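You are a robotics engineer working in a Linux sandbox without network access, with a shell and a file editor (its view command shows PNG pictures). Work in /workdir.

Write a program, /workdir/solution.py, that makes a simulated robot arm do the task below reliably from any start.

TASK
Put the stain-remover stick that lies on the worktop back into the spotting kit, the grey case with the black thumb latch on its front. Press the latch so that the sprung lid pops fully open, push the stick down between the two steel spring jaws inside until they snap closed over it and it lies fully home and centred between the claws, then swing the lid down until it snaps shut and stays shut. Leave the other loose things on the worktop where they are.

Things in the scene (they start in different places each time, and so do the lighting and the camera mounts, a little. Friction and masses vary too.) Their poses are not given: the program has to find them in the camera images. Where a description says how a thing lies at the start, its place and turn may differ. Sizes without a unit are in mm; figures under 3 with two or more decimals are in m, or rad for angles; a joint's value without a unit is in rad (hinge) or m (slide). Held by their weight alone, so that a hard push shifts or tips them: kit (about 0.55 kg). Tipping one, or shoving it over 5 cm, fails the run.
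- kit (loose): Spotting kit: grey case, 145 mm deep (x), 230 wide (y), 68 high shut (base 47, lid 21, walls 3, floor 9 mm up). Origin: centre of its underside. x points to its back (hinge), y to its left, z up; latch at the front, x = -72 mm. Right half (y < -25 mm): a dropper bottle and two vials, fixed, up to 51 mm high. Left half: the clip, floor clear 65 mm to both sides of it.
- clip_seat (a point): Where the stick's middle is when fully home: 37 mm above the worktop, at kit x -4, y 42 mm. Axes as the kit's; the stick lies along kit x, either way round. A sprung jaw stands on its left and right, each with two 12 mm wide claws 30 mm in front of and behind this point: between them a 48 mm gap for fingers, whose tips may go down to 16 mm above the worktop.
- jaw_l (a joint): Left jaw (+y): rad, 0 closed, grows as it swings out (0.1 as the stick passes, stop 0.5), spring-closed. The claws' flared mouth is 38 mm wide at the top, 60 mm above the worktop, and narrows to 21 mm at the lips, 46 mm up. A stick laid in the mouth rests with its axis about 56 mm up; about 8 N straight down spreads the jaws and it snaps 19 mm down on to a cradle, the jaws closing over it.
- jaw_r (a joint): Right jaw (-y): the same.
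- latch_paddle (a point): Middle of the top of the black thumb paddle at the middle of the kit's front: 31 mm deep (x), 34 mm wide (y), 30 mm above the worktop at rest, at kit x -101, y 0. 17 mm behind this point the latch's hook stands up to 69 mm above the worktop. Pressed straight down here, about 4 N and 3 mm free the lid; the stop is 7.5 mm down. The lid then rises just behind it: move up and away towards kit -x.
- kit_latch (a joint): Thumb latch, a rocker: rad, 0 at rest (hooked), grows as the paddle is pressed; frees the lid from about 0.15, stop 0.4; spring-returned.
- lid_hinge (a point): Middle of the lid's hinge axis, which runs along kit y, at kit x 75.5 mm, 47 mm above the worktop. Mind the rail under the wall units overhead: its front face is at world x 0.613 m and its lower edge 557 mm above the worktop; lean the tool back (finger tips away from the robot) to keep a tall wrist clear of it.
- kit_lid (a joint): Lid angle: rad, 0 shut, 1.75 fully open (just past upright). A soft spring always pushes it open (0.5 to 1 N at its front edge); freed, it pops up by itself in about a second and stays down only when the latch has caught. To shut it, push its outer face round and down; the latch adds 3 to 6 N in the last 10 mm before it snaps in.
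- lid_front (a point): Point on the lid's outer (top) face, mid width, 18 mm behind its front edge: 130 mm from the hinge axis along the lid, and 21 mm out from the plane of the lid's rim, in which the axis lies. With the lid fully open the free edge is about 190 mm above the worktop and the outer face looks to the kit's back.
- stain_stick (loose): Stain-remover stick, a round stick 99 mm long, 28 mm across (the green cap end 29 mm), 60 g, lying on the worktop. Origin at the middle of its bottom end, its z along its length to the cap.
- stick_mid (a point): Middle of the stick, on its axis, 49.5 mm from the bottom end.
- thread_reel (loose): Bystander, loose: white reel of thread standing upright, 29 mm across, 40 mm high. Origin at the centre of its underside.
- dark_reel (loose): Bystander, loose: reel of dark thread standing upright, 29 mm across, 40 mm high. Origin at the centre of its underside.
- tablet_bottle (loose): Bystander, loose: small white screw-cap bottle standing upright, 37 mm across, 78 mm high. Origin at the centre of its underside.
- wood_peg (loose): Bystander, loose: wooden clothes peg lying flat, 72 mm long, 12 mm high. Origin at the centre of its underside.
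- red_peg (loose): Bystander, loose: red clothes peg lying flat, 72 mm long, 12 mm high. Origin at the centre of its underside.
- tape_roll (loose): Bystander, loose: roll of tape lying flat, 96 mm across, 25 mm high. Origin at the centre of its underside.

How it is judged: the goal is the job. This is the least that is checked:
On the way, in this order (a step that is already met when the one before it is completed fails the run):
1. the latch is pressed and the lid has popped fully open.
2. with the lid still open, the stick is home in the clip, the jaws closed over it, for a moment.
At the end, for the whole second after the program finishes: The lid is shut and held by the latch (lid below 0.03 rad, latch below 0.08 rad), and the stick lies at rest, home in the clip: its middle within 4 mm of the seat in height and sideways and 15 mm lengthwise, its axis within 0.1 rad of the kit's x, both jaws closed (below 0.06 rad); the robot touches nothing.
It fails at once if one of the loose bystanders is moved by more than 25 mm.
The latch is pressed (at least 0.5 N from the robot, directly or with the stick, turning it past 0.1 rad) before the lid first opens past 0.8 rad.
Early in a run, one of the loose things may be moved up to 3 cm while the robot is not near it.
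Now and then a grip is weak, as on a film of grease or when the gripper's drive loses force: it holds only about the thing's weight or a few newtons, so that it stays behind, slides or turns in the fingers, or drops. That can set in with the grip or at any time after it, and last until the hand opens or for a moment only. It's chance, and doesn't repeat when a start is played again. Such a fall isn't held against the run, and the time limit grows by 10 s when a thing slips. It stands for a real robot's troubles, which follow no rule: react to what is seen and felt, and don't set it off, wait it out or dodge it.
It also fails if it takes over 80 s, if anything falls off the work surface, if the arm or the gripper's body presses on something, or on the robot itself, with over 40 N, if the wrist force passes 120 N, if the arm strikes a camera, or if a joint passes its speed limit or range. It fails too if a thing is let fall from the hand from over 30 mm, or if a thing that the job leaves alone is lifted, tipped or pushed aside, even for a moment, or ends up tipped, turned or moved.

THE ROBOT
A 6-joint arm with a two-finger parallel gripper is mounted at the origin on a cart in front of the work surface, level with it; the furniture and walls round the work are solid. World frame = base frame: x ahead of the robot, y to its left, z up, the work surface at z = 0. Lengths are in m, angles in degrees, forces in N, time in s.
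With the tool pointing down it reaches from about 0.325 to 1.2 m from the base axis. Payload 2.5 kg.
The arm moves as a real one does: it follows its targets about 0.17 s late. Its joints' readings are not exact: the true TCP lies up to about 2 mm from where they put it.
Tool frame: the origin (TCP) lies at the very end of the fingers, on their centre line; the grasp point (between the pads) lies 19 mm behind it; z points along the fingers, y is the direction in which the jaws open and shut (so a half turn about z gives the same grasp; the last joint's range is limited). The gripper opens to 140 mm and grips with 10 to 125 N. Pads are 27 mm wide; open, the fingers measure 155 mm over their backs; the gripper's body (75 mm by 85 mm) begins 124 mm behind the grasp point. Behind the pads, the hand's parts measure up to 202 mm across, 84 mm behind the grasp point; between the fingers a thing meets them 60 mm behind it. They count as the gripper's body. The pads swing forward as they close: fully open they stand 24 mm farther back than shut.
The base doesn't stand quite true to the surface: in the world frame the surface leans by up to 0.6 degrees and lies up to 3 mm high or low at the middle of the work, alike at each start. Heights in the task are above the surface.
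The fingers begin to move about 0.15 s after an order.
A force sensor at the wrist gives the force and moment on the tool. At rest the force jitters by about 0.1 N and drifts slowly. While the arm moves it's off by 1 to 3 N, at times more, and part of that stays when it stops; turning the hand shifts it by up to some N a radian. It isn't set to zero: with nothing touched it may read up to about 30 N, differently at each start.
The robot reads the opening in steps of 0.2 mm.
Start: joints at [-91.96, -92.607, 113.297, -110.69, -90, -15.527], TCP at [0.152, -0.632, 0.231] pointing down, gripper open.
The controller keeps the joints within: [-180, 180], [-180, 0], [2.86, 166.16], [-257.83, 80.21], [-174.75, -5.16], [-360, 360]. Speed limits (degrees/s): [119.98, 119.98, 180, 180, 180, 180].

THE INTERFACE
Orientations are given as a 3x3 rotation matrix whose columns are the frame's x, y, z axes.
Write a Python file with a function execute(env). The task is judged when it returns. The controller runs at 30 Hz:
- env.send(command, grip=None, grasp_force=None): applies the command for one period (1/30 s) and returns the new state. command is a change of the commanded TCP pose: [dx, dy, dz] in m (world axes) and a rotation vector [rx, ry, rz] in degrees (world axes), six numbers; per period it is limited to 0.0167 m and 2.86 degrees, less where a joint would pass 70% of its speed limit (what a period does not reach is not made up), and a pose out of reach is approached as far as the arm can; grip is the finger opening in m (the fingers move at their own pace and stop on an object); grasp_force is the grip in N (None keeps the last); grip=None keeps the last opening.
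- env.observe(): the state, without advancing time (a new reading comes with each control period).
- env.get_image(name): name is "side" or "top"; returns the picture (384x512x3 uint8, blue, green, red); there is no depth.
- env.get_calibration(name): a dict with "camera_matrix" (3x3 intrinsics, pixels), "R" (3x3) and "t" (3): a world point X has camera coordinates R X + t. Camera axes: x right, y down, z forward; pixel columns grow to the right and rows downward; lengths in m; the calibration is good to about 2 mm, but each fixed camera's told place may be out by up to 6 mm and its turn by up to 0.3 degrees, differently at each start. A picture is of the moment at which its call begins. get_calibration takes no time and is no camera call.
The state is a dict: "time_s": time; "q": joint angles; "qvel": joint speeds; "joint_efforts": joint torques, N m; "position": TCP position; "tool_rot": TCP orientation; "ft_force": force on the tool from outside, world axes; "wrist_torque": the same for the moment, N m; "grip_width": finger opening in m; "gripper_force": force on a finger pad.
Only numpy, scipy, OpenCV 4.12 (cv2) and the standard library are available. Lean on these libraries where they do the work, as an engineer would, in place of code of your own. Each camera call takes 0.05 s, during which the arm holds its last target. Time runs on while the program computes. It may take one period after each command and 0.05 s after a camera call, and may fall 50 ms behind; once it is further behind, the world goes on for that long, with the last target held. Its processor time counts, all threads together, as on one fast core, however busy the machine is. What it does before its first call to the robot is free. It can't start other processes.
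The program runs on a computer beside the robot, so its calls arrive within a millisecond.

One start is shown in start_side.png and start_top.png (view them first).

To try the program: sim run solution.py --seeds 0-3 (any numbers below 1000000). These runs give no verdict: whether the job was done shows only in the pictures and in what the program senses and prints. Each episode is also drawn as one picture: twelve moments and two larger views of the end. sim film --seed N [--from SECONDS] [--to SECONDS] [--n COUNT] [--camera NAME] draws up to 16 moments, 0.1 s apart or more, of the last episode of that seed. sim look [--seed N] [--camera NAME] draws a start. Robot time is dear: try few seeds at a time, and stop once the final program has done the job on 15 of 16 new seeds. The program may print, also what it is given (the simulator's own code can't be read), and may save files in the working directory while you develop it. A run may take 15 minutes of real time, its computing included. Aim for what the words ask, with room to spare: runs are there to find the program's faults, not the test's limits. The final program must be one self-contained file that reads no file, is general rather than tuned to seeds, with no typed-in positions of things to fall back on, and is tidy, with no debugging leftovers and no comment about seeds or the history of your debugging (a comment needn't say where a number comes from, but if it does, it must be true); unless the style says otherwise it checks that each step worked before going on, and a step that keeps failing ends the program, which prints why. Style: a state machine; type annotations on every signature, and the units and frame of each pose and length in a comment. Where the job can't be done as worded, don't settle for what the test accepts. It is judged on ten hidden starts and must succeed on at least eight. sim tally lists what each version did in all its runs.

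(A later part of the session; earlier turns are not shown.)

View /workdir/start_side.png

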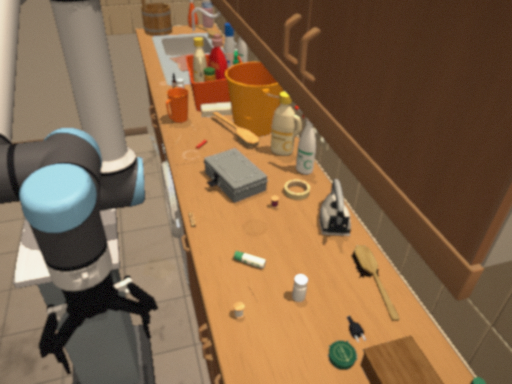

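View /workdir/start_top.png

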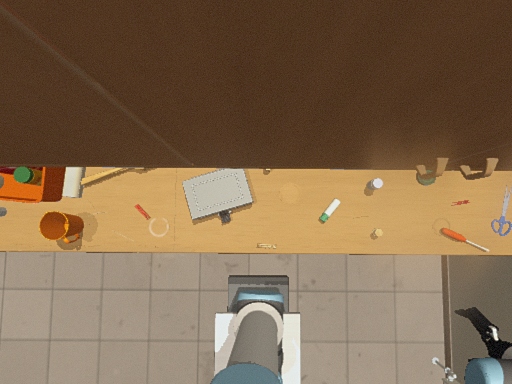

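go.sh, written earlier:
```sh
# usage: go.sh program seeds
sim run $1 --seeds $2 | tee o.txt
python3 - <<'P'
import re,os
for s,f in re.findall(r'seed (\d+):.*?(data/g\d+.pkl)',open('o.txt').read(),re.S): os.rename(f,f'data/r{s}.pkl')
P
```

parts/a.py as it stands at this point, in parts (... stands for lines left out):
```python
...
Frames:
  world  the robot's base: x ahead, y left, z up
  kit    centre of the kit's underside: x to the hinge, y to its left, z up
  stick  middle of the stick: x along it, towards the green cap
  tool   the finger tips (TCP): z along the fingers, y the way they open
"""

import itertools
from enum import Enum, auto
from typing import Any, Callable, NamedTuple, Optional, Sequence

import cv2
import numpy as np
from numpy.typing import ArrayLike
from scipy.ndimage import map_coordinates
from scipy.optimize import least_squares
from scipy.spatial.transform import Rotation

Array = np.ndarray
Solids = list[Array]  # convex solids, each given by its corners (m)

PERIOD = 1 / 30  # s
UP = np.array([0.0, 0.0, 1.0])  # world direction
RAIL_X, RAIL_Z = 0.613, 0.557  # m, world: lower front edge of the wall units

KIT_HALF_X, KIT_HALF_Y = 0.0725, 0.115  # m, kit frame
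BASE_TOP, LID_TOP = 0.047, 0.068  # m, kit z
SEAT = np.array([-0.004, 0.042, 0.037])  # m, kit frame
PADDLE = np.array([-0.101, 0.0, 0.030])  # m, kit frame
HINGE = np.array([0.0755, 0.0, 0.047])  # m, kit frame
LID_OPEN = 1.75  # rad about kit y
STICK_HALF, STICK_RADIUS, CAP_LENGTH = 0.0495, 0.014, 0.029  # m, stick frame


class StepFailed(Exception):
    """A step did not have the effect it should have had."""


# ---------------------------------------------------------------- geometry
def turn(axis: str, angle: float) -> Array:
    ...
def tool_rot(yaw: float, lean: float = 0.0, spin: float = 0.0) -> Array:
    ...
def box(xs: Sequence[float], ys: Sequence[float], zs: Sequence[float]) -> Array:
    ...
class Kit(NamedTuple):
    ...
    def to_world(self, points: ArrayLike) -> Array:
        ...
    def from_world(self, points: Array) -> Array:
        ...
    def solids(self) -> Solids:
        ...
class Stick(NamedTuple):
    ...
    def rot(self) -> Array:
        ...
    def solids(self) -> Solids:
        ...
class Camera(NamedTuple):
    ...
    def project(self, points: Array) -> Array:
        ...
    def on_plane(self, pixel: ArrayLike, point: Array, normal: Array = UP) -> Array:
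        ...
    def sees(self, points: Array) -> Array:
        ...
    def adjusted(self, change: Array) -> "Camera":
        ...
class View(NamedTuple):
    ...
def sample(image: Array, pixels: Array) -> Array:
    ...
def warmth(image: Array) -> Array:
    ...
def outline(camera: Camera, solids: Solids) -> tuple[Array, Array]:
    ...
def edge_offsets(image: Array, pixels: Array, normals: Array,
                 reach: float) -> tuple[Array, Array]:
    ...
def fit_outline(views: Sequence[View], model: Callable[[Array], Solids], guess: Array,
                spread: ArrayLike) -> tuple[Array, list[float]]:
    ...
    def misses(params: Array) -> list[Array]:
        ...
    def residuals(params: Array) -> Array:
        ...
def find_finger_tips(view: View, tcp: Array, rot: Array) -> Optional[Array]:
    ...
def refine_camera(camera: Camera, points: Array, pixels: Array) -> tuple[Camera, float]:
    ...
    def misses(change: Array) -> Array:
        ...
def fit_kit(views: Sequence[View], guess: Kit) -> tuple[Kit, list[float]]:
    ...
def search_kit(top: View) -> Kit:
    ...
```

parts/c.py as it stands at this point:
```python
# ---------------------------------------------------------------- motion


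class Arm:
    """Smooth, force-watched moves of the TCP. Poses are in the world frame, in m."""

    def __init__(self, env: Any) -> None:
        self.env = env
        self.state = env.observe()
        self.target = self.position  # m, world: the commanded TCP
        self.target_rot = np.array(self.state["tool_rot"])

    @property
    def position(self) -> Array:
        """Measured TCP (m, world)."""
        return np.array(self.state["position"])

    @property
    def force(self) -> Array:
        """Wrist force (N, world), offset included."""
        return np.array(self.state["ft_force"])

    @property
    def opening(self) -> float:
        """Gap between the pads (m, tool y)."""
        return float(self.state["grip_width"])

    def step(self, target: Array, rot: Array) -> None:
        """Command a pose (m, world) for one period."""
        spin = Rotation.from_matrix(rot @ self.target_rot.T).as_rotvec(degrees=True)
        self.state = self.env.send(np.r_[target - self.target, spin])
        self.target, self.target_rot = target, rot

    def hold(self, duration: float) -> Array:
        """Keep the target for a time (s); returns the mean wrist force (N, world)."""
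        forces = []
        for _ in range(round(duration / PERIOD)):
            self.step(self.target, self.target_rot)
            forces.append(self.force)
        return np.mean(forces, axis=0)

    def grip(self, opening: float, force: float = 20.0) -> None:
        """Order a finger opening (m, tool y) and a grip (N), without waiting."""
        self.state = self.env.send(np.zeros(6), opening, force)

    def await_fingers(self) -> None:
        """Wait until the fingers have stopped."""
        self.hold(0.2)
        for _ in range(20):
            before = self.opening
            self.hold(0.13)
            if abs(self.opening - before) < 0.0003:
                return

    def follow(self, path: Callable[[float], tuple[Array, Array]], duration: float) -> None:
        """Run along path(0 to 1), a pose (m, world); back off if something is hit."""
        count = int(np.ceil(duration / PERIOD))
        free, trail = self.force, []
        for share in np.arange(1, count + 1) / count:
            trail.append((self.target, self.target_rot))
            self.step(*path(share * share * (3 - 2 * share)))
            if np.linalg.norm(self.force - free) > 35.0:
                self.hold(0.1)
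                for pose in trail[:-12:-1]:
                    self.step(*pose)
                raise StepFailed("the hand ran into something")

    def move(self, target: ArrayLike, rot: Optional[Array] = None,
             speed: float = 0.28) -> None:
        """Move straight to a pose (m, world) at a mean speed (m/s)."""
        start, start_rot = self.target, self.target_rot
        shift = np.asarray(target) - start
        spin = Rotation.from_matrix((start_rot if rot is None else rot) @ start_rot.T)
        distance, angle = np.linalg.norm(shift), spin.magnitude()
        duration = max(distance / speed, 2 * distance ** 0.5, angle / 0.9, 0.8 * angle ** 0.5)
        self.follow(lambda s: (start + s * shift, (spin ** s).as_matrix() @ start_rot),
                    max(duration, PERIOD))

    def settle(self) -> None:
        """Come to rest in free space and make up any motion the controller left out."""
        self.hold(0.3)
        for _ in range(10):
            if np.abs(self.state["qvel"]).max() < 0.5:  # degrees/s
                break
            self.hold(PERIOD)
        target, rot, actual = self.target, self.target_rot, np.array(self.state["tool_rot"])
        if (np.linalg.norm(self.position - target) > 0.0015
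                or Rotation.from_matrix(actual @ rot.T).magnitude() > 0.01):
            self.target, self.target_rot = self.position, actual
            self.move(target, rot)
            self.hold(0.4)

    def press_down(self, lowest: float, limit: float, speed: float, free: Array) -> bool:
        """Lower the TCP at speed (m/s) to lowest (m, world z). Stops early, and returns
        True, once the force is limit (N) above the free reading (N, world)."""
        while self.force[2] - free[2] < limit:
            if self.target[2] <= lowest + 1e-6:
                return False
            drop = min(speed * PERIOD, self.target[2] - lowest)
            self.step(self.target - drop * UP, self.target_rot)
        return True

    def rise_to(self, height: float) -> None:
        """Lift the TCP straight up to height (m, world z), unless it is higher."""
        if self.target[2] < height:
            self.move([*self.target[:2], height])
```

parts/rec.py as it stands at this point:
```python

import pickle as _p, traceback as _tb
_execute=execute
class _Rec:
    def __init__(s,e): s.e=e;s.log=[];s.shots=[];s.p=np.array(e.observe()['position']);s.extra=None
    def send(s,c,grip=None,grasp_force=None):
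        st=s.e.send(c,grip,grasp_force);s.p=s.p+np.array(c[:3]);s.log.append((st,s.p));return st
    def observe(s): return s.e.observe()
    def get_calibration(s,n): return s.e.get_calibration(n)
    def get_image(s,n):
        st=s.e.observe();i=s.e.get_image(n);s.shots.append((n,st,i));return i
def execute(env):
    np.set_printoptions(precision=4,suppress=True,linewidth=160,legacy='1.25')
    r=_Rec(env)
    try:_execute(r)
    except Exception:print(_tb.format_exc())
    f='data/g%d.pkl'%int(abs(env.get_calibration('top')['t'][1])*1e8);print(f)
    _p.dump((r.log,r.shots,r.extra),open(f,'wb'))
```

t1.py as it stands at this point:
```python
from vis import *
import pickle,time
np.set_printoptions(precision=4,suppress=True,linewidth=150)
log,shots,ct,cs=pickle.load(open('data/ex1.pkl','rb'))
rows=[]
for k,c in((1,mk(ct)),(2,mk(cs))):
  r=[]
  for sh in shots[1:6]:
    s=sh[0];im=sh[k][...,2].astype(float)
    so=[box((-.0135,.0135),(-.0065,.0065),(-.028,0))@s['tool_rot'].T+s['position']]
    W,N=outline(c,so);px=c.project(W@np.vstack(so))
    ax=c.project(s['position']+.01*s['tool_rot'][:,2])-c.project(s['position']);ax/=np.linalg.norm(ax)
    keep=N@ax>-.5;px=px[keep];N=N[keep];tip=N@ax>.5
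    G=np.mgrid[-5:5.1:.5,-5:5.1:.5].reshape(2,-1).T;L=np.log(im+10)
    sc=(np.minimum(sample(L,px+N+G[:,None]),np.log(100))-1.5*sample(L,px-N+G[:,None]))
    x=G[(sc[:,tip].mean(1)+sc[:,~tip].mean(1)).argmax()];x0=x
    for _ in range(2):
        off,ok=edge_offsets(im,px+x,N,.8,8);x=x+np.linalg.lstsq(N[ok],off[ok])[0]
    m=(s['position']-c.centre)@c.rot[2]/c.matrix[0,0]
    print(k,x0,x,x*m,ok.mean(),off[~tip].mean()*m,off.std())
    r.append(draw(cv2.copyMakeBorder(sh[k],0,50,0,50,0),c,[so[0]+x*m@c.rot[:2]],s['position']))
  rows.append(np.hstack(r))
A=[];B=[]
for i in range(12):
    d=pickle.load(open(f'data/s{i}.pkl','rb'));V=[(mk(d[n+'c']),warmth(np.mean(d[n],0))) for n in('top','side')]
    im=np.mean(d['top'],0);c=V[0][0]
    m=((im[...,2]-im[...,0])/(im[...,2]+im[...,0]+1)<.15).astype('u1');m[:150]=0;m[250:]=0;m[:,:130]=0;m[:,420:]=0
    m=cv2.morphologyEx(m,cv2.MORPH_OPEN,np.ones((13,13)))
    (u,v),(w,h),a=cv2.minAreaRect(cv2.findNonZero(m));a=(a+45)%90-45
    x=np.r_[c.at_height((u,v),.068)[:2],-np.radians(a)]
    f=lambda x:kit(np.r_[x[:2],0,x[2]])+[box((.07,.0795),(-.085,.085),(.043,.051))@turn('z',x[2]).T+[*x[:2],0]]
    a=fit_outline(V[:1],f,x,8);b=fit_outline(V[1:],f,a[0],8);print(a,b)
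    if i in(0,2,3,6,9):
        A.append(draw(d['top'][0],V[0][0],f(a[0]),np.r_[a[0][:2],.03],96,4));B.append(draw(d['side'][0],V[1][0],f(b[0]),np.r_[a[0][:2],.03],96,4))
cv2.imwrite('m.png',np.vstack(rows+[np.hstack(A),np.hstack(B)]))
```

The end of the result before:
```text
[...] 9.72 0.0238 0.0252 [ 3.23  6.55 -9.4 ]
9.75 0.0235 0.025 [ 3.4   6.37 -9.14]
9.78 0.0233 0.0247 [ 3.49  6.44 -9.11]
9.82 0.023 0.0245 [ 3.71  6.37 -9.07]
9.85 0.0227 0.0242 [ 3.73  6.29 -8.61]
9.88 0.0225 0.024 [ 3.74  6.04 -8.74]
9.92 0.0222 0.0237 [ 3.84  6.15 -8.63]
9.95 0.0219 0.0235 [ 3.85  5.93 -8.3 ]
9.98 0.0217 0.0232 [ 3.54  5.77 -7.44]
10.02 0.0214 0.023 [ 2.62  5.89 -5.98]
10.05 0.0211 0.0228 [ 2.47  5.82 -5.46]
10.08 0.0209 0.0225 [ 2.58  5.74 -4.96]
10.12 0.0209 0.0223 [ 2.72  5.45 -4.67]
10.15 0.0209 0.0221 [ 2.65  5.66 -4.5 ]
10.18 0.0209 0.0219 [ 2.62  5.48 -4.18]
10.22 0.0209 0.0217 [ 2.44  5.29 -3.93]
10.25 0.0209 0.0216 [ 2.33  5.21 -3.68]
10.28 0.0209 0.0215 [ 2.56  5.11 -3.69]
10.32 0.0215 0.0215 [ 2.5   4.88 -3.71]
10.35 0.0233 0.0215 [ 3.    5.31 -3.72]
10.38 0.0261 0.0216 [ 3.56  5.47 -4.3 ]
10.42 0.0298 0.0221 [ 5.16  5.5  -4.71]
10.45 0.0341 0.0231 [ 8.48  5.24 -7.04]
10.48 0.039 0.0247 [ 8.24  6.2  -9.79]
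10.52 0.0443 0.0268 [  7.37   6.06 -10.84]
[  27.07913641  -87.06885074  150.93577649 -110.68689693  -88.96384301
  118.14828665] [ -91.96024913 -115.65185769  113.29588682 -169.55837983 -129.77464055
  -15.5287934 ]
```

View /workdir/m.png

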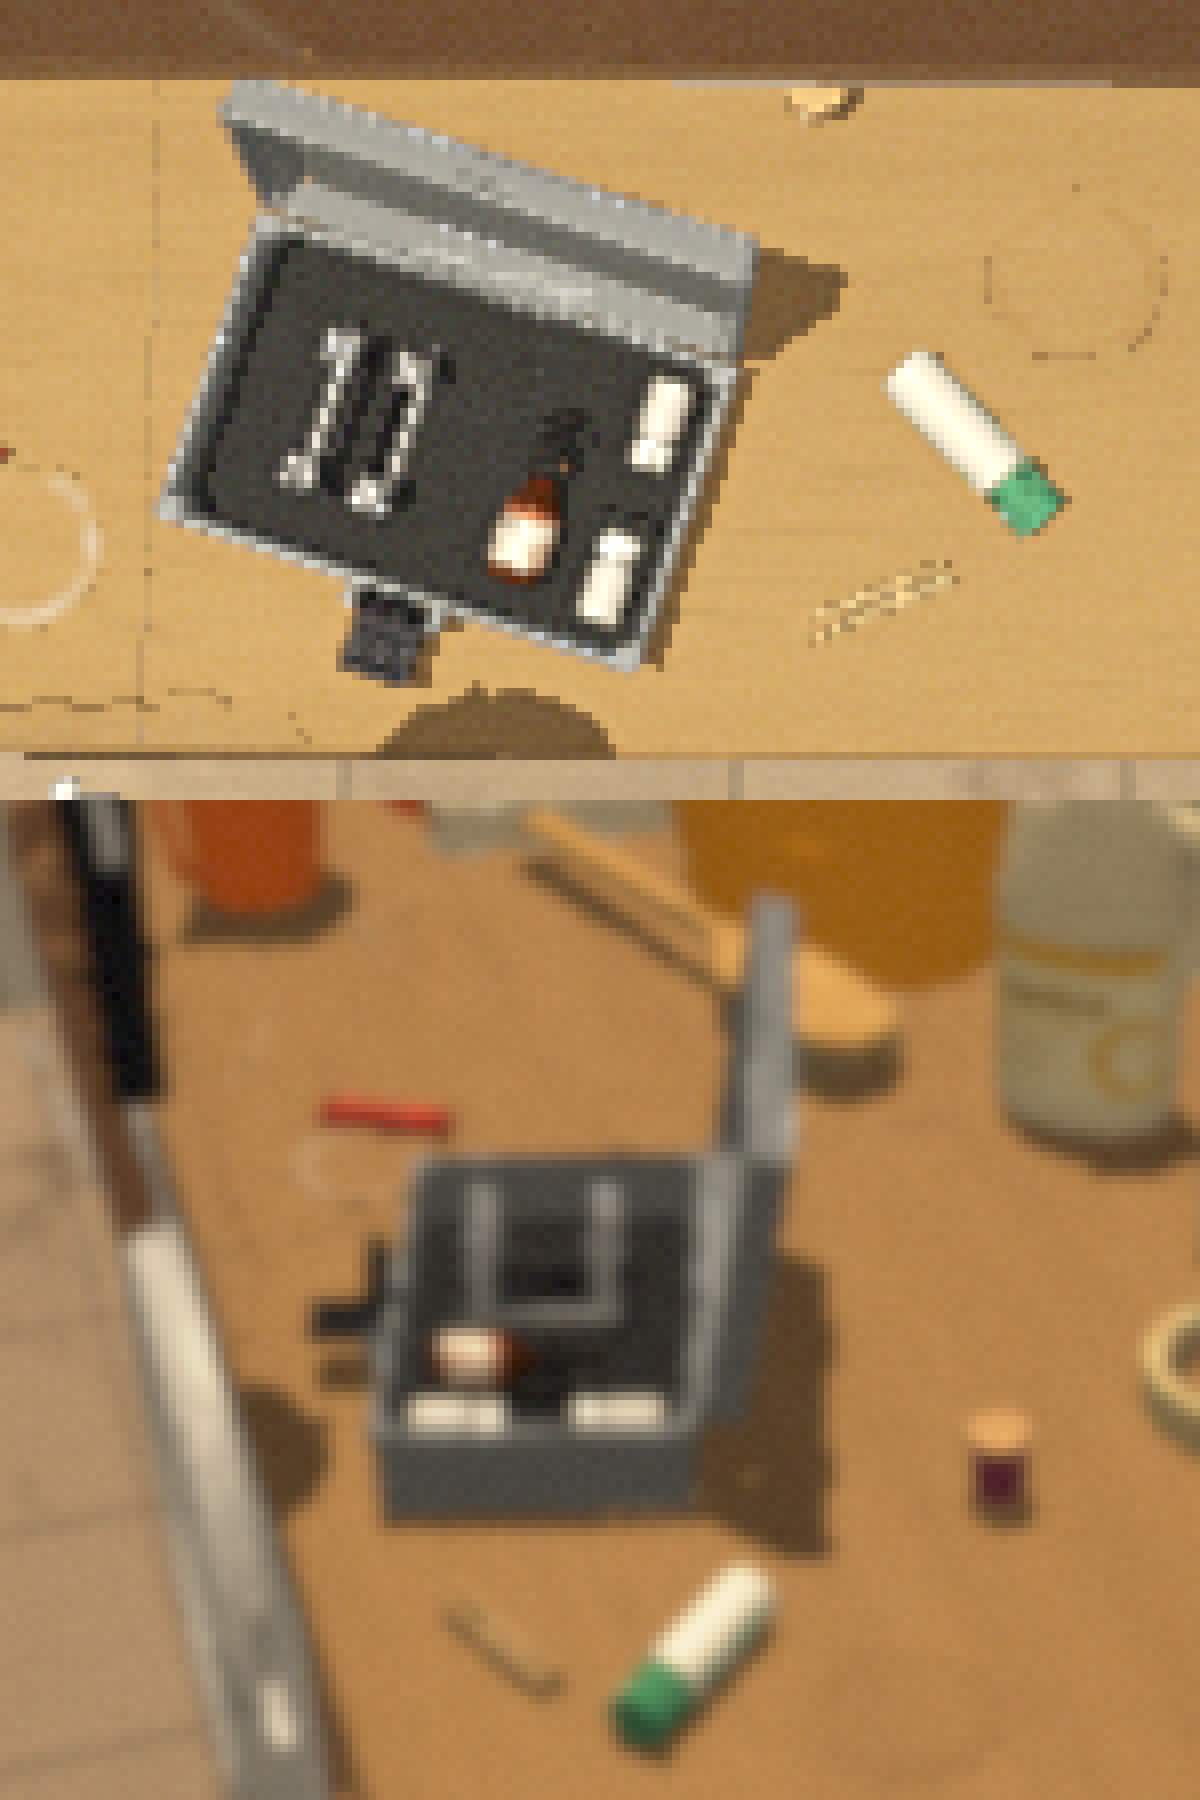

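```bash
cd /workdir; cat > parts/b.py <<'E'
def track_kit(views: Sequence[View], last: Kit) -> tuple[Kit, list[float]]:
    """Like fit_kit, for a kit that may have been moved by up to 0.04 m."""
    shifts = np.mgrid[-0.04:0.041:0.005, -0.04:0.041:0.005, 0:1].reshape(3, -1).T  # m, world
    solids, score = last.solids(), np.zeros(len(shifts))
    for camera, image in views:
        weights, normals = outline(camera, solids)
        pixels = camera.project(weights @ np.vstack(solids) + shifts[:, None])
        wood = np.minimum(warmth(image), 50)
        score += np.sum(sample(wood, pixels + 1.5 * normals)
                        - sample(wood, pixels - 1.5 * normals), axis=1)
    return fit_kit(views, last._replace(origin=last.origin + shifts[score.argmax()]))


def green_blobs(image: Array) -> Array:
    """Centres (pixels) of the green patches that are about the size of the cap."""
    blue, green, red = cv2.split(image)
    mask = (green > 1.2 * red + 6) & (green > 1.15 * blue)
    _, _, stats, centres = cv2.connectedComponentsWithStats(mask.astype(np.uint8))
    area = stats[:, cv2.CC_STAT_AREA]
    return centres[(area > 14) & (area < 220)]


def stick_look(image: Array) -> Array:
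    """Low on the stick's white and green, high on wood and on the kit's dark floor."""
    return 1.27 * image[..., 2] - image[..., 1] - image[..., 0]


def guess_stick(views: Sequence[View], cap: Array) -> Stick:
    """The stick (world) whose body best continues from a cap at this place (m, world)."""
    yaw, slope = np.radians(np.mgrid[0:360:5, -45:46:15]).reshape(2, -1)
    axes = np.c_[np.cos(yaw) * np.cos(slope), np.sin(yaw) * np.cos(slope), np.sin(slope)]
    body = cap - np.linspace(0.02, 0.078, 12)[:, None, None] * axes
    cost = sum(sample(image, camera.project(body)).mean(axis=0) for camera, image in views)
    best = np.argmin(cost + 40 * abs(slope))
    return Stick(cap - CAP_OFFSET * axes[best], yaw[best], slope[best])


def find_stick(views: Sequence[View]) -> Optional[Stick]:
    """The stick's pose (world), on the worktop or in the kit, if it can be seen."""
    top, side = views
    in_side = green_blobs(side.image)
    caps = [side.camera.on_plane(pixel, STICK_RADIUS * UP) for pixel in in_side]
    caps = [cap for cap in caps if not top.camera.sees(cap)]
    for pixel in green_blobs(top.image):
        ray = np.array([top.camera.on_plane(pixel, height * UP)
                        for height in np.arange(STICK_RADIUS, 0.1, 0.002)])
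        misses = cdist(side.camera.project(ray), in_side).min(axis=1, initial=np.inf)
        caps.append(ray[misses.argmin() if misses.min() < 4 else 0])

    views = [View(camera, stick_look(image)) for camera, image in views]
    best, best_quality = None, 0.8
    for cap in caps:
        if not (0.33 < cap[0] < 0.78 and abs(cap[1]) < 0.58):  # m, world: within reach
            continue
        params, quality = fit_outline(
            views, lambda p: Stick(p[:3], p[3], p[4]).solids(),
            np.hstack(guess_stick(views, cap)), [0.005, 0.005, 0.005, 0.1, 0.1])
        if sum(quality) > best_quality:
            best, best_quality = Stick(params[:3], params[3], params[4]), sum(quality)
    return best


# ---------------------------------------------------------------- clearances


def lid_gap(kit: Kit, tcp: Array, rot: Array) -> float:
    """Level gap (m) between the open lid and the upright hand at a pose (m, world)."""
    across = np.array([-0.058, -0.03, 0.0, 0.03, 0.058])  # m, tool y
    radii = np.array([0.022, 0.022, 0.045, 0.022, 0.022])  # m: knuckles and body
    points = kit.from_world(tcp + across[:, None] * rot[:, 1])[:, :2]
    nearest = np.clip(points, [HINGE[0], -KIT_HALF_Y], [0.123, KIT_HALF_Y])  # m, kit frame
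    return float(np.min(np.linalg.norm(points - nearest, axis=1) - radii))


def lean_for_rail(tcp: Array, yaw: float) -> float:
    """Least lean (rad) that keeps the wrist clear of the wall units, TCP in m, world."""
    for lean in np.arange(0.0, 0.9, 0.02):
        wrist = tcp - WRIST_LENGTH * tool_rot(yaw, lean)[:, 2]
        gap = np.hypot(max(RAIL_X - wrist[0], 0), max(RAIL_Z - wrist[2], 0))
        if gap > WRIST_RADIUS + 0.03:
            break
    return float(lean)


def lean_for_base(tcp: Array, yaw: float, wanted: float) -> float:
    """Most lean (rad), up to wanted, that does not fold the arm into itself, TCP in m,
    world."""
    for lean in np.linspace(wanted, 0.0, 20):
        wrist = tcp - WRIST_LENGTH * tool_rot(yaw, lean)[:, 2]
        if np.hypot(wrist[0], wrist[1]) > LEAST_REACH:
            break
    return float(lean)


def grasp_rot(stick: Stick) -> Array:
    """Tool orientation (world) with tool x along the stick, the less turned way round."""
    if np.cos(stick.yaw) > 0:
        return tool_rot(stick.yaw, stick.slope)
    return tool_rot(stick.yaw + np.pi, -stick.slope)


E
cat > parts/d.py <<'E'
# ---------------------------------------------------------------- the job


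class State(Enum):
    CALIBRATE = auto()
    SURVEY = auto()
    MAKE_ROOM = auto()
    PRESS_LATCH = auto()
    PICK = auto()
    CARRY = auto()
    INSERT = auto()
    PUT_BACK = auto()
    PRESS_HOME = auto()
    SHUT_LID = auto()
    DONE = auto()


class Job:
    """The state machine: one method for each state, which returns the next state.
    SURVEY looks at what the last step achieved and chooses the step that is due."""

    def __init__(self, env: Any) -> None:
        self.env = env
        self.arm = Arm(env)
        self.cameras = [Camera(c["camera_matrix"], c["R"], -c["R"].T @ c["t"])
                        for c in map(env.get_calibration, CAMERAS)]
        self.kit: Optional[Kit] = None
        self.stick: Optional[Stick] = None
        self.surface: Optional[float] = None  # m, world z of the worktop at the kit, as felt
        self.picked_at: Optional[tuple[Array, Array]] = None  # m, world; None: hand empty
        self.depth = GRASP_DEPTH  # m, tool -z: where the held stick's axis is
        self.stick_home = False
        self.trouble = ""  # what it means if the last step has to be repeated

    def run(self) -> None:
        handlers = {
            State.CALIBRATE: self.calibrate, State.SURVEY: self.survey,
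            State.MAKE_ROOM: self.make_room, State.PRESS_LATCH: self.press_latch,
            State.PICK: self.pick, State.CARRY: self.carry, State.INSERT: self.insert,
            State.PUT_BACK: self.put_back, State.PRESS_HOME: self.press_home,
            State.SHUT_LID: self.shut_lid}
        tries: Counter[State] = Counter()
        state = State.CALIBRATE
        while state is not State.DONE:
            if tries[state] == MAX_TRIES:
                print(f"Giving up: {state.name} failed {MAX_TRIES} times: {self.trouble}")
                return
            tries[state] += 1
            if state is not State.SURVEY:
                tries[State.SURVEY] = 0
            print(f"{self.arm.state['time_s']:5.1f} s  {state.name}")
            try:
                state = handlers[state]()
            except StepFailed as failure:
                self.trouble = str(failure)
                print(f"         {state.name} failed: {failure}")
                if state is not State.CALIBRATE:
                    state = State.SURVEY if self.picked_at is None else State.PUT_BACK
        print("Done: the stick is home and the lid is latched.")

    # ------------------------------------------------------------ states

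    def calibrate(self) -> State:
        """Show the finger tips to both cameras and correct the cameras' poses."""
        arm = self.arm
        arm.grip(0.0)
        sightings: list[list[tuple[Array, Array]]] = [[] for _ in CAMERAS]
        for y, yaw in ((-0.30, 0.2), (-0.13, -0.2), (0.04, 0.2), (0.21, -0.2)):  # m, rad, world
            slanted = turn("z", yaw) @ turn("x", -0.7) @ tool_rot(-np.pi / 2)
            arm.move([0.5, y, 0.14], slanted)
            arm.settle()
            for view, seen in zip(self.look(), sightings):
                pixel = find_finger_tips(view, arm.position, slanted)
                if pixel is not None:
                    seen.append((arm.position, pixel))
        if min(map(len, sightings)) < 2:
            raise StepFailed("the finger tips were not seen")
        refined = [refine_camera(camera, *map(np.array, zip(*seen)))
                   for camera, seen in zip(self.cameras, sightings)]
        if max(miss for _, miss in refined) > 1.0:
            raise StepFailed("the sightings of the finger tips disagree")
        self.cameras = [camera for camera, _ in refined]
        return State.SURVEY

    def survey(self) -> State:
        """Find the kit, its lid and the stick, and decide what is due."""
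        self.stand_back()
        self.locate_kit()
        if not self.kit.lid and self.stick_home:
            return State.DONE
        self.locate_stick()
        if not self.kit.lid:
            cramped = lid_gap(self.kit, self.stick.middle, grasp_rot(self.stick)) < LID_MARGIN
            return State.MAKE_ROOM if cramped else State.PRESS_LATCH
        if self.stick_on_clip():
            along, _, above = self.kit.from_world(self.stick.middle) - SEAT  # m, kit axes
            clipped = above < 0.008
            if abs(along) < (0.013 if clipped else 0.007):
                return State.SHUT_LID if self.stick_home else State.PRESS_HOME
            if clipped:
                raise StepFailed("the stick is clipped in off centre")
        self.stick_home = False
        return State.PICK

    def make_room(self) -> State:
        """Move a stick that the open lid would put out of the hand's reach."""
        y = self.kit.from_world(self.stick.middle)[1]  # m, kit frame
        place = self.kit.to_world([0.02, np.copysign(max(abs(y), 0.18), y), 0.0])
        self.pick()
        place[2] = self.picked_at[0][2]
        self.picked_at = (place, tool_rot(self.kit.yaw))
        self.trouble = "the stick still lies too near the lid"
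        return State.PUT_BACK

    def press_latch(self) -> State:
        """Press the paddle with the shut fingers, leaning away from the hook."""
        arm, kit = self.arm, self.kit
        paddle = kit.to_world(PADDLE)
        lean = lean_for_base(paddle, kit.yaw, 0.35)
        arm.grip(0.0)
        self.travel(paddle, tool_rot(kit.yaw, lean, -np.pi / 2))
        arm.move(paddle + 0.011 * UP)
        free = arm.settle()
        contact = arm.feel_down(paddle[2] - 0.008, 1.1, 0.008, free)
        if contact is None:
            raise StepFailed("the paddle was not felt")
        arm.press_down(contact - 0.006, 6.0, 0.008, free)
        arm.hold(0.3)
        arm.move(kit.to_world(PADDLE + [-0.02, 0.0, 0.06]))

        self.surface = contact - TIP_HALF_THICKNESS * np.sin(lean) - PADDLE[2]
        rise = (self.surface - kit.origin[2]) * UP
        self.cameras = [c._replace(centre=c.centre + rise) for c in self.cameras]
        self.kit = kit._replace(origin=kit.origin + rise)
        self.trouble = "the lid did not pop open"
        return State.SURVEY

    def pick(self) -> State:
        """Grasp the stick about its middle and lift it."""
        arm, kit = self.arm, self.kit
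        point = kit.from_world(self.stick.middle)  # m, kit frame
        if self.stick_on_clip():
            point[0] = np.clip(point[0], SEAT[0] - CLAW_PLAY, SEAT[0] + CLAW_PLAY)
        rot = grasp_rot(self.stick)
        grasp = kit.to_world(point) + GRASP_DEPTH * rot[:, 2]  # m, world
        in_kit = self.over_kit(grasp)
        arm.grip(0.040 if in_kit else OPENING)
        self.travel(grasp, rot)
        arm.move([*grasp[:2], max(grasp[2] + 0.03, LID_TOP if in_kit else 0.0)])
        free = arm.settle()
        blocked = arm.press_down(grasp[2] + 0.005, 5.0, 0.035, free)
        if blocked and arm.position[2] > grasp[2] + GRASP_DEPTH - 0.002:
            raise StepFailed("the fingers cannot get down beside the stick")
        contact = arm.feel_down(grasp[2] - (0.0 if in_kit else 0.014), 2.0, 0.012, free)
        if contact is not None:  # leave room for the pads to swing forward as they close
            arm.rise_to(contact + (0.002 if in_kit else 0.005))
        self.depth = GRASP_DEPTH - (arm.target[2] - grasp[2] if in_kit else 0.0)

        arm.grip(0.0, GRIP_FORCE)
        arm.await_fingers()
        if not self.holds_stick():
            self.release()
            raise StepFailed("the fingers did not close on the stick")
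        self.picked_at = (arm.target, rot)
        arm.rise_to(TRAVEL_HEIGHT)
        self.check_grip()
        return State.CARRY

    def carry(self) -> State:
        """Bring the stick over the clip and see how it sits in the fingers."""
        arm = self.arm
        tracked, quality = track_kit(self.look(), self.kit)
        moved = np.linalg.norm((tracked.origin - self.kit.origin)[:2]) > 0.004
        if moved and min(quality) > 0.5:
            self.adopt_kit(tracked)
        kit = self.kit
        self.travel(kit.to_world(SEAT), tool_rot(kit.yaw))
        arm.settle()
        self.check_grip()

        camera, image = self.look()[1]
        held = arm.position + self.depth * UP  # m, world: where the middle should be
        for pixel in green_blobs(image):
            cap = camera.on_plane(pixel, held, arm.target_rot[:, 1])
            along, _, above = kit.from_world(cap) - kit.from_world(held)  # m, kit axes
            slid = along - np.copysign(CAP_OFFSET, along)
            if abs(slid) < 0.012 and abs(above) < 0.012:
                offset = [np.clip(slid, -CLAW_PLAY, CLAW_PLAY), 0.0, 0.0]
                arm.move(kit.to_world(SEAT - offset) + (0.032 - self.depth) * UP)
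                return State.INSERT
        raise StepFailed("the stick has slid or turned in the fingers")

    def insert(self) -> State:
        """Push the held stick down between the jaws and let go."""
        arm = self.arm
        home = self.surface + SEAT[2] - self.depth  # m, world z of the TCP
        arm.press_down(home, 20.0, 0.025, arm.settle())
        arm.hold(0.2)
        self.release()
        self.trouble = "the stick did not stay in the clip"
        return State.SURVEY

    def put_back(self) -> State:
        """Lay the held stick down, to be picked up afresh."""
        arm = self.arm
        place, rot = self.picked_at
        self.travel(place, rot)
        free = arm.settle()
        if not arm.press_down(place[2] + 0.008, 4.0, 0.04, free):
            arm.press_down(place[2] - 0.003, 3.0, 0.012, free)
        arm.rise_to(arm.position[2])
        self.release()
        return State.SURVEY

    def press_home(self) -> State:
        """Press on the stick with the shut fingers: its height tells if it is home."""
        arm, kit = self.arm, self.kit
        top = kit.to_world(SEAT) + STICK_RADIUS * UP  # m, world
        arm.grip(0.0, GRIP_FORCE)
        self.travel(top, tool_rot(kit.yaw))
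        arm.move([*top[:2], max(self.stick.middle[2] + STICK_RADIUS, top[2]) + 0.008])
        free = arm.settle()
        arm.press_down(top[2] + 0.003, 20.0, 0.02, free)
        contact = arm.feel_down(top[2] - 0.004, 10.0, 0.008, free)
        if contact is None or contact > top[2] + 0.0025:
            raise StepFailed("the stick was not felt at the height of the seat")
        arm.rise_to(TRAVEL_HEIGHT)
        self.stick_home = True
        return State.SHUT_LID

    def shut_lid(self) -> State:
        """Reach over the lid, draw it round its hinge and press it into the latch."""
        arm, kit = self.arm, self.kit

        def pose(angle: float, lean: float) -> tuple[Array, Array]:
            """Tool pose (m, world), the tips' near edge on the lid at angle (rad)."""
            rot = tool_rot(kit.yaw, lean)
            edge = kit.to_world(HINGE + turn("y", angle) @ LID_PUSH)
            return edge + TIP_HALF_WIDTH * rot[:, 0], rot

        behind, ajar = LID_OPEN + 0.25, 0.12  # rad, lid angles
        first = max(lean_for_rail(pose(behind, 0.0)[0] + 0.02 * UP, kit.yaw), 0.2)
        angles = np.linspace(ajar, behind, 12)
        leans = np.maximum([lean_for_rail(pose(a, 0.0)[0], kit.yaw) for a in angles],
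                           first * np.sin(angles / behind * np.pi / 2))

        def swing(share: float) -> tuple[Array, Array]:
            angle = behind + share * (ajar - behind)
            return pose(angle, np.interp(angle, angles, leans))

        entry, rot = swing(0.0)
        over = entry - rot[:, 2] * (kit.origin[2] + 0.222 - entry[2]) / -rot[2, 2]  # m, world
        before = kit.to_world([0.03, 0.0, 0.215])  # m, world: clear of the lid's free edge
        arm.grip(0.0, GRIP_FORCE)
        arm.move(before, tool_rot(kit.yaw, lean_for_base(before, kit.yaw, first)))
        arm.move(over, rot)
        arm.move(entry)
        arm.follow(swing, 3.2)
        free = arm.settle()
        arm.press_down(self.surface + LID_TOP - 0.003, 13.0, 0.012, free)
        arm.hold(0.2)
        arm.rise_to(LOOK_HEIGHT)
        self.trouble = "the latch did not hold the lid"
        return State.SURVEY

    # ------------------------------------------------------------ helpers

    def look(self) -> list[View]:
        return [View(camera, self.env.get_image(name).astype(np.float32))
                for name, camera in zip(CAMERAS, self.cameras)]

    def stand_back(self) -> None:
        """Withdraw to the front of the worktop, out of both cameras' way."""
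        arm = self.arm
        y = arm.target[1]  # m, world
        x = np.sqrt(max(0.36 ** 2 - y ** 2, 0.32 ** 2))  # m, world
        yaw = -np.pi / 2 if self.surface is None else 0.0  # as the next step will want it
        self.travel(np.array([x, y]), tool_rot(yaw), LOOK_HEIGHT)
        arm.settle()

    def travel(self, place: Array, rot: Array, height: float = TRAVEL_HEIGHT) -> None:
        """Go to height above a place (m, world), round the open lid if it is in the way."""
        arm, kit = self.arm, self.kit
        goal = np.array([place[0], place[1], height])
        arm.rise_to(TRAVEL_HEIGHT)
        if kit is not None and kit.lid:
            shares = np.linspace(0, 1, 20)
            rots = Slerp([0, 1], Rotation.from_matrix([arm.target_rot, rot]))(shares)
            gaps = [lid_gap(kit, arm.target + s * (goal - arm.target), r)
                    for s, r in zip(shares, rots.as_matrix())]
            start, end = kit.from_world(np.array([arm.target, goal]))  # m, kit frame
            rear, rear_rot = (start, arm.target_rot) if start[0] > end[0] else (end, rot)
            if min(gaps) < LID_MARGIN and abs(rear[1]) > KIT_HALF_Y:
                corner = kit.to_world([-0.02, np.copysign(0.22, rear[1]), 0.0])
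                arm.move([*corner[:2], TRAVEL_HEIGHT], rear_rot)
        arm.move(goal, rot)

    def locate_kit(self) -> None:
        """Fit the kit with its lid shut and fully open, and keep the better."""
        views = self.look()
        last = search_kit(views[0]) if self.kit is None else self.kit
        fits = [track_kit(views, last._replace(lid=lid)) for lid in (0.0, LID_OPEN)]
        kit, quality = max(fits, key=lambda fit: sum(fit[1]))
        if min(quality) < 0.5:
            raise StepFailed("the kit is seen neither shut nor fully open")
        self.adopt_kit(kit)

    def adopt_kit(self, kit: Kit) -> None:
        """Take a seen pose of the kit (world), but its felt height once there is one."""
        height = kit.origin[2] if self.surface is None else self.surface
        self.kit = kit._replace(origin=np.append(kit.origin[:2], height))

    def locate_stick(self) -> None:
        """Watch the stick until it lies still."""
        last = None
        for _ in range(12):
            stick = find_stick(self.look())
            if stick is None:
                raise StepFailed("the stick is not seen within reach")
            if last is not None and np.linalg.norm(stick.middle - last.middle) < 0.002:
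                break
            last = stick
            self.arm.hold(0.1)
        else:
            raise StepFailed("the stick does not come to rest")
        if not self.over_kit(stick.middle) and abs(stick.slope) < 0.25:
            flat = np.append(stick.middle[:2], self.kit.origin[2] + STICK_RADIUS)
            stick = Stick(flat, stick.yaw, 0.0)
        self.stick = stick

    def over_kit(self, point: Array) -> bool:
        """Whether a point (m, world) is within the kit's walls."""
        x, y, _ = self.kit.from_world(point)
        return abs(x) < KIT_HALF_X and abs(y) < KIT_HALF_Y

    def stick_on_clip(self) -> bool:
        """Whether the stick lies along the clip, in its mouth or lower."""
        along, aside, _ = self.kit.from_world(self.stick.middle) - SEAT  # m, kit axes
        askew = abs(np.sin(self.stick.yaw - self.kit.yaw))
        return abs(along) < 0.03 and abs(aside) < 0.008 and askew < 0.2

    def holds_stick(self) -> bool:
        return abs(self.arm.opening - 2 * STICK_RADIUS) < 0.005

    def check_grip(self) -> None:
        """Fail if the fingers' opening shows that the stick has gone."""
        if not self.holds_stick():
            if self.arm.opening < 2 * STICK_RADIUS:
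                self.picked_at = None
            raise StepFailed("the stick has slipped from the fingers")

    def release(self) -> None:
        self.arm.grip(OPENING)
        self.arm.await_fingers()
        self.picked_at = None


def execute(env: Any) -> None:
    Job(env).run()
E
python3 - <<'E'
def sub(f,a,b):
    t=open(f).read();assert a in t,a;open(f,'w').write(t.replace(a,b))
sub('parts/a.py','import itertools\n','import itertools\nfrom collections import Counter\n')
sub('parts/a.py','from scipy.spatial.transform import Rotation','from scipy.spatial.distance import cdist\nfrom scipy.spatial.transform import Rotation, Slerp')
sub('parts/a.py','PERIOD = 1 / 30  # s\n','PERIOD = 1 / 30  # s\nMAX_TRIES = 4\nCAMERAS = ("top", "side")\n')
sub('parts/a.py','STICK_HALF, STICK_RADIUS, CAP_LENGTH = 0.0495, 0.014, 0.029  # m, stick frame\n','''LID_PUSH = np.array([-0.130, 0.0, 0.021])  # m, kit axes, from the hinge, lid shut
STICK_HALF, STICK_RADIUS = 0.0495, 0.014  # m, stick frame
CAP_OFFSET = 0.036  # m, stick x of the middle of the cap

WRIST_LENGTH, WRIST_RADIUS = 0.36, 0.08  # m, tool -z: a ball that holds the wrist
LEAST_REACH = 0.325  # m, world: from the base axis to the wrist
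TIP_HALF_WIDTH, TIP_HALF_THICKNESS = 0.0135, 0.0075  # m, tool x and y, fingers shut
OPENING = 0.048  # m, tool y: fingers open round the stick
GRASP_DEPTH = 0.011  # m, tool -z: from the finger tips to the stick's axis
GRIP_FORCE = 50.0  # N
CLAW_PLAY = 0.006  # m, kit x: how far the fingers may be off centre between the claws
LID_MARGIN = 0.008  # m, level: least gap between the hand and the open lid
TRAVEL_HEIGHT, LOOK_HEIGHT = 0.085, 0.11  # m, world z of the TCP
''')
sub('parts/c.py','''    def settle(self) -> None:
        """Come to rest in free space and make up any motion the controller left out."""
        self.hold(0.3)''','''    def settle(self) -> Array:
        """Come to rest in free space and make up any motion the controller left out.
        Returns the wrist force (N, world) with nothing touched."""
        self.hold(0.3)''')
sub('parts/c.py','''            self.hold(0.4)
''','''            self.hold(0.4)
        return self.hold(0.1)
''')
sub('parts/c.py','''    def rise_to(''','''    def feel_down(self, lowest: float, limit: float, speed: float,
                  free: Array) -> Optional[float]:
        """Like press_down, but returns the height (m, world z) at which a lasting
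        force began, or None if none did."""
        while self.press_down(lowest, limit, speed, free):
            contact = float(self.position[2])
            if self.hold(0.1)[2] - free[2] > 0.8 * limit:
                return contact
        return None

    def rise_to(''')
sub('parts/rec.py','_execute=execute\n','''_execute=execute
def _wrap(n,fmt):
    f=globals()[n]
    def g(*a):
        r=f(*a);t=fmt(a,r)
        if t:print('           ',n,t)
        return r
    globals()[n]=g
_wrap('refine_camera',lambda a,r:((a[2]-a[0].project(a[1])).round(1).tolist(),round(r[1],2)))
_wrap('track_kit',lambda a,r:(np.hstack(r[0]),np.round(r[1],2)))
_wrap('fit_outline',lambda a,r:len(r[0])==5 and (r[0],np.round(r[1],2)))
_fd=Arm.feel_down
def _f(s,*a):
    r=_fd(s,*a);print('            felt',r and round(r,4),'lowest',round(a[0],4),s.position);return r
Arm.feel_down=_f
_ls=Job.locate_stick
def _l(s):
    s.env.extra=[tuple(c) for c in s.cameras],tuple(s.kit)
    _ls(s);print('            rel',s.kit.from_world(s.stick.middle)-SEAT)
Job.locate_stick=_l
_in=Job.insert
def _i(s):
    print('            tcp-seat',s.kit.from_world(s.arm.target)-SEAT,s.arm.opening);return _in(s)
Job.insert=_i
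''')
E
cat parts/{a,b,c,d}.py > solution.py; cat solution.py parts/rec.py > dev.py
python3 - <<'E'
from solution import *
import pickle,time
np.set_printoptions(precision=3,suppress=True,legacy='1.25')
for i in range(12):
    d=pickle.load(open(f'data/s{i}.pkl','rb'));V=[View(Camera(d[n+'c']['camera_matrix'],d[n+'c']['R'],-d[n+'c']['R'].T@d[n+'c']['t']),d[n][0].astype('f4')) for n in CAMERAS]
    t=time.time();k=search_kit(V[0]);a=track_kit(V,k);b=track_kit(V,k._replace(lid=1.75));s=find_stick(V);print(np.hstack(a[0]),np.round(a[1]+b[1],2),s and np.hstack(s),round(time.time()-t,2))
    if i==0:
        for px in[(428,174),(451,171),(470,175),(498,174)]:
            print([(p:=V[0].camera.on_plane(px,z*UP),V[1].camera.project(p).round()) for z in(.62,.68,.74,.8)])
E
sh go.sh dev.py 0
```

```text
[ 0.523  0.175 -0.002 -0.316  0.   ] [0.93 0.55 0.44 0.33] [ 0.514 -0.083  0.021  3.889 -0.007] 0.25
[(array([ 0.598, -0.346,  0.62 ]), array([299.,  74.])), (array([ 0.59 , -0.317,  0.68 ]), array([291.,  42.])), (array([ 0.582, -0.289,  0.74 ]), array([284.,   8.])), (array([ 0.573, -0.261,  0.8  ]), array([275., -27.]))]
[(array([ 0.605, -0.395,  0.62 ]), array([311.,  83.])), (array([ 0.596, -0.363,  0.68 ]), array([303.,  49.])), (array([ 0.587, -0.33 ,  0.74 ]), array([294.,  13.])), (array([ 0.579, -0.298,  0.8  ]), array([285., -23.]))]
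[(array([ 0.596, -0.435,  0.62 ]), array([316.,  92.])), (array([ 0.588, -0.4  ,  0.68 ]), array([307.,  56.])), (array([ 0.58 , -0.364,  0.74 ]), array([297.,  19.])), (array([ 0.572, -0.329,  0.8  ]), array([288., -20.]))]
[(array([ 0.599, -0.495,  0.62 ]), array([331., 105.])), (array([ 0.59 , -0.455,  0.68 ]), array([320.,  66.])), (array([ 0.582, -0.415,  0.74 ]), array([309.,  26.])), (array([ 0.574, -0.375,  0.8  ]), array([298., -15.]))]
[ 0.544 -0.205 -0.012  0.284  0.   ] [0.92 0.41 0.68 0.26] [0.524 0.327 0.004 2.879 0.006] 0.26
[ 0.626  0.146  0.008 -0.258  0.   ] [0.93 0.9  0.83 0.36] [ 0.494 -0.142  0.021  2.568 -0.012] 0.21
[ 0.582 -0.273  0.003  0.05   0.   ] [0.95 0.74 0.53 0.37] [ 0.518  0.123  0.013  2.706 -0.008] 0.25
[ 0.556  0.108 -0.001 -0.269  0.   ] [0.96 0.86 0.61 0.34] [ 0.609 -0.184  0.014  2.829 -0.004] 0.24
[ 0.597 -0.2    0.004 -0.138  0.   ] [0.96 0.95 0.89 0.4 ] [ 0.479  0.302  0.02   2.524 -0.026] 0.23
[ 0.487  0.225  0.008 -0.073  0.   ] [0.93 0.71 0.42 0.36] [ 0.535 -0.062  0.024  2.963 -0.022] 0.23
[ 0.572 -0.105  0.002 -0.17   0.   ] [0.96 0.51 0.59 0.3 ] [ 0.438  0.154  0.018  3.286 -0.005] 0.23
[ 0.541  0.273 -0.008  0.185  0.   ] [0.97 0.88 0.62 0.29] [ 0.508 -0.145  0.009  3.264 -0.021] 0.19
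[ 0.532 -0.128  0.005  0.177  0.   ] [0.95 0.3  0.41 0.36] [ 0.457  0.028  0.02   3.309 -0.004] 0.22
[ 0.63   0.115  0.008 -0.223  0.   ] [0.74 0.96 0.92 0.4 ] [ 0.475 -0.208  0.024  3.862  0.021] 0.21
[ 0.516  0.27   0.008 -0.301  0.   ] [0.95 0.55 0.53 0.28] [ 0.47  -0.223  0.025  2.564 -0.002] 0.2
seed 0: ran (42.85 s, 0.15 s of it while the program computed)
  peaks (forces smoothed over 0.04 s; joint_speed as a share of its limit): {'wrist_N': 73.61, 'joint_speed': 0.53}
  printed:
      0.0 s  CALIBRATE
                refine_camera ([[-0.3, -0.8], [-0.4, -1.2], [-0.5, -1.1], [-0.6, -1.4]], 0.14)
                refine_camera ([[-1.3, -0.7], [-0.9, -0.5], [-1.2, -0.8]], 0.18)
      6.7 s  SURVEY
                track_kit (array([ 0.52  ,  0.1729, -0.0044, -0.3046,  0.    ]), array([0.94, 0.93]))
                track_kit (array([ 0.517 ,  0.174 , -0.007 , -0.3083,  1.75  ]), array([0.43, 0.29]))
                fit_outline (array([ 0.5206, -0.0714,  0.0135,  3.9107,  0.0573]), array([1., 1.]))
                fit_outline (array([ 0.5207, -0.0714,  0.0134,  3.9112,  0.0596]), array([1., 1.]))
                rel [ 0.0779 -0.2748 -0.023 ]
      8.6 s  PRESS_LATCH
                felt 0.0305 lowest 0.0176 [0.4237 0.2031 0.0298]
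     12.9 s  SURVEY
                track_kit (array([ 0.5188,  0.1719, -0.0036, -0.3124,  0.    ]), array([0.74, 0.57]))
                track_kit (array([ 0.5183,  0.1729, -0.0019, -0.3088,  1.75  ]), array([0.86, 0.91]))
                fit_outline (array([ 0.5207, -0.0713,  0.0155,  3.9118,  0.052 ]), array([1., 1.]))
                fit_outline (array([ 0.5206, -0.0714,  0.0159,  3.9112,  0.0625]), array([1., 1.]))
                rel [ 0.0805 -0.274  -0.023 ]
     15.7 s  PICK
                felt -0.0016 lowest -0.013 [ 0.5212 -0.0719 -0.0019]
             PICK failed: the hand ran into something
     20.2 s  SURVEY
                track_kit (array([ 0.5188,  0.1718, -0.0035, -0.3119,  0.    ]), array([0.74, 0.54]))
                track_kit (array([ 0.5182,  0.1728, -0.0019, -0.3092,  1.75  ]), array([0.86, 0.9 ]))
                fit_outline (array([ 0.5206, -0.0714,  0.0158,  3.9128,  0.0572]), array([0.98, 1.  ]))
                fit_outline (array([ 0.5206, -0.0714,  0.0156,  3.9104,  0.0532]), array([1., 1.]))
                rel [ 0.0806 -0.2739 -0.023 ]
     22.4 s  PICK
                felt -0.0016 lowest -0.013 [ 0.5212 -0.0719 -0.0019]
             PICK failed: the hand ran into something
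     26.5 s  SURVEY
                track_kit (array([ 0.5187,  0.1719, -0.0036, -0.3125,  0.    ]), array([0.75, 0.54]))
                track_kit (array([ 0.5181,  0.1727, -0.0018, -0.309 ,  1.75  ]), array([0.85, 0.91]))
                fit_outline (array([ 0.5207, -0.0714,  0.0157,  3.9123,  0.0521]), array([1., 1.]))
                fit_outline (array([ 0.5206, -0.0714,  0.0157,  3.9118,  0.0564]), array([0.98, 1.  ]))
                rel [ 0.0806 -0.2738 -0.023 ]
     28.8 s  PICK
                felt -0.0016 lowest -0.013 [ 0.5212 -0.0719 -0.0019]
             PICK failed: the hand ran into something
     32.8 s  SURVEY
                track_kit (array([ 0.5188,  0.1718, -0.0035, -0.3125,  0.    ]), array([0.74, 0.53]))
                track_kit (array([ 0.5182,  0.1728, -0.0019, -0.3092,  1.75  ]), array([0.86, 0.9 ]))
                fit_outline (array([ 0.5207, -0.0713,  0.0157,  3.9107,  0.055 ]), array([1., 1.]))
                fit_outline (array([ 0.5207, -0.0713,  0.0157,  3.911 ,  0.0529]), array([0.98, 1.  ]))
                rel [ 0.0806 -0.2738 -0.023 ]
     35.1 s  PICK
                felt -0.0015 lowest -0.013 [ 0.5212 -0.0718 -0.0019]
             PICK failed: the hand ran into something
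     39.1 s  SURVEY
                track_kit (array([ 0.5187,  0.1718, -0.0035, -0.3119,  0.    ]), array([0.75, 0.54]))
                track_kit (array([ 0.5182,  0.1728, -0.0018, -0.3089,  1.75  ]), array([0.86, 0.89]))
                fit_outline (array([ 0.5206, -0.0714,  0.0158,  3.9107,  0.0557]), array([1., 1.]))
                fit_outline (array([ 0.5206, -0.0714,  0.0156,  3.9125,  0.0509]), array([0.98, 1.  ]))
                rel [ 0.0806 -0.2738 -0.023 ]
    Giving up: PICK failed 4 times: the hand ran into something
    data/g62218550.pkl
seed 0 drawn, picture: /workdir/pics/film_16_0.png
1 run
```

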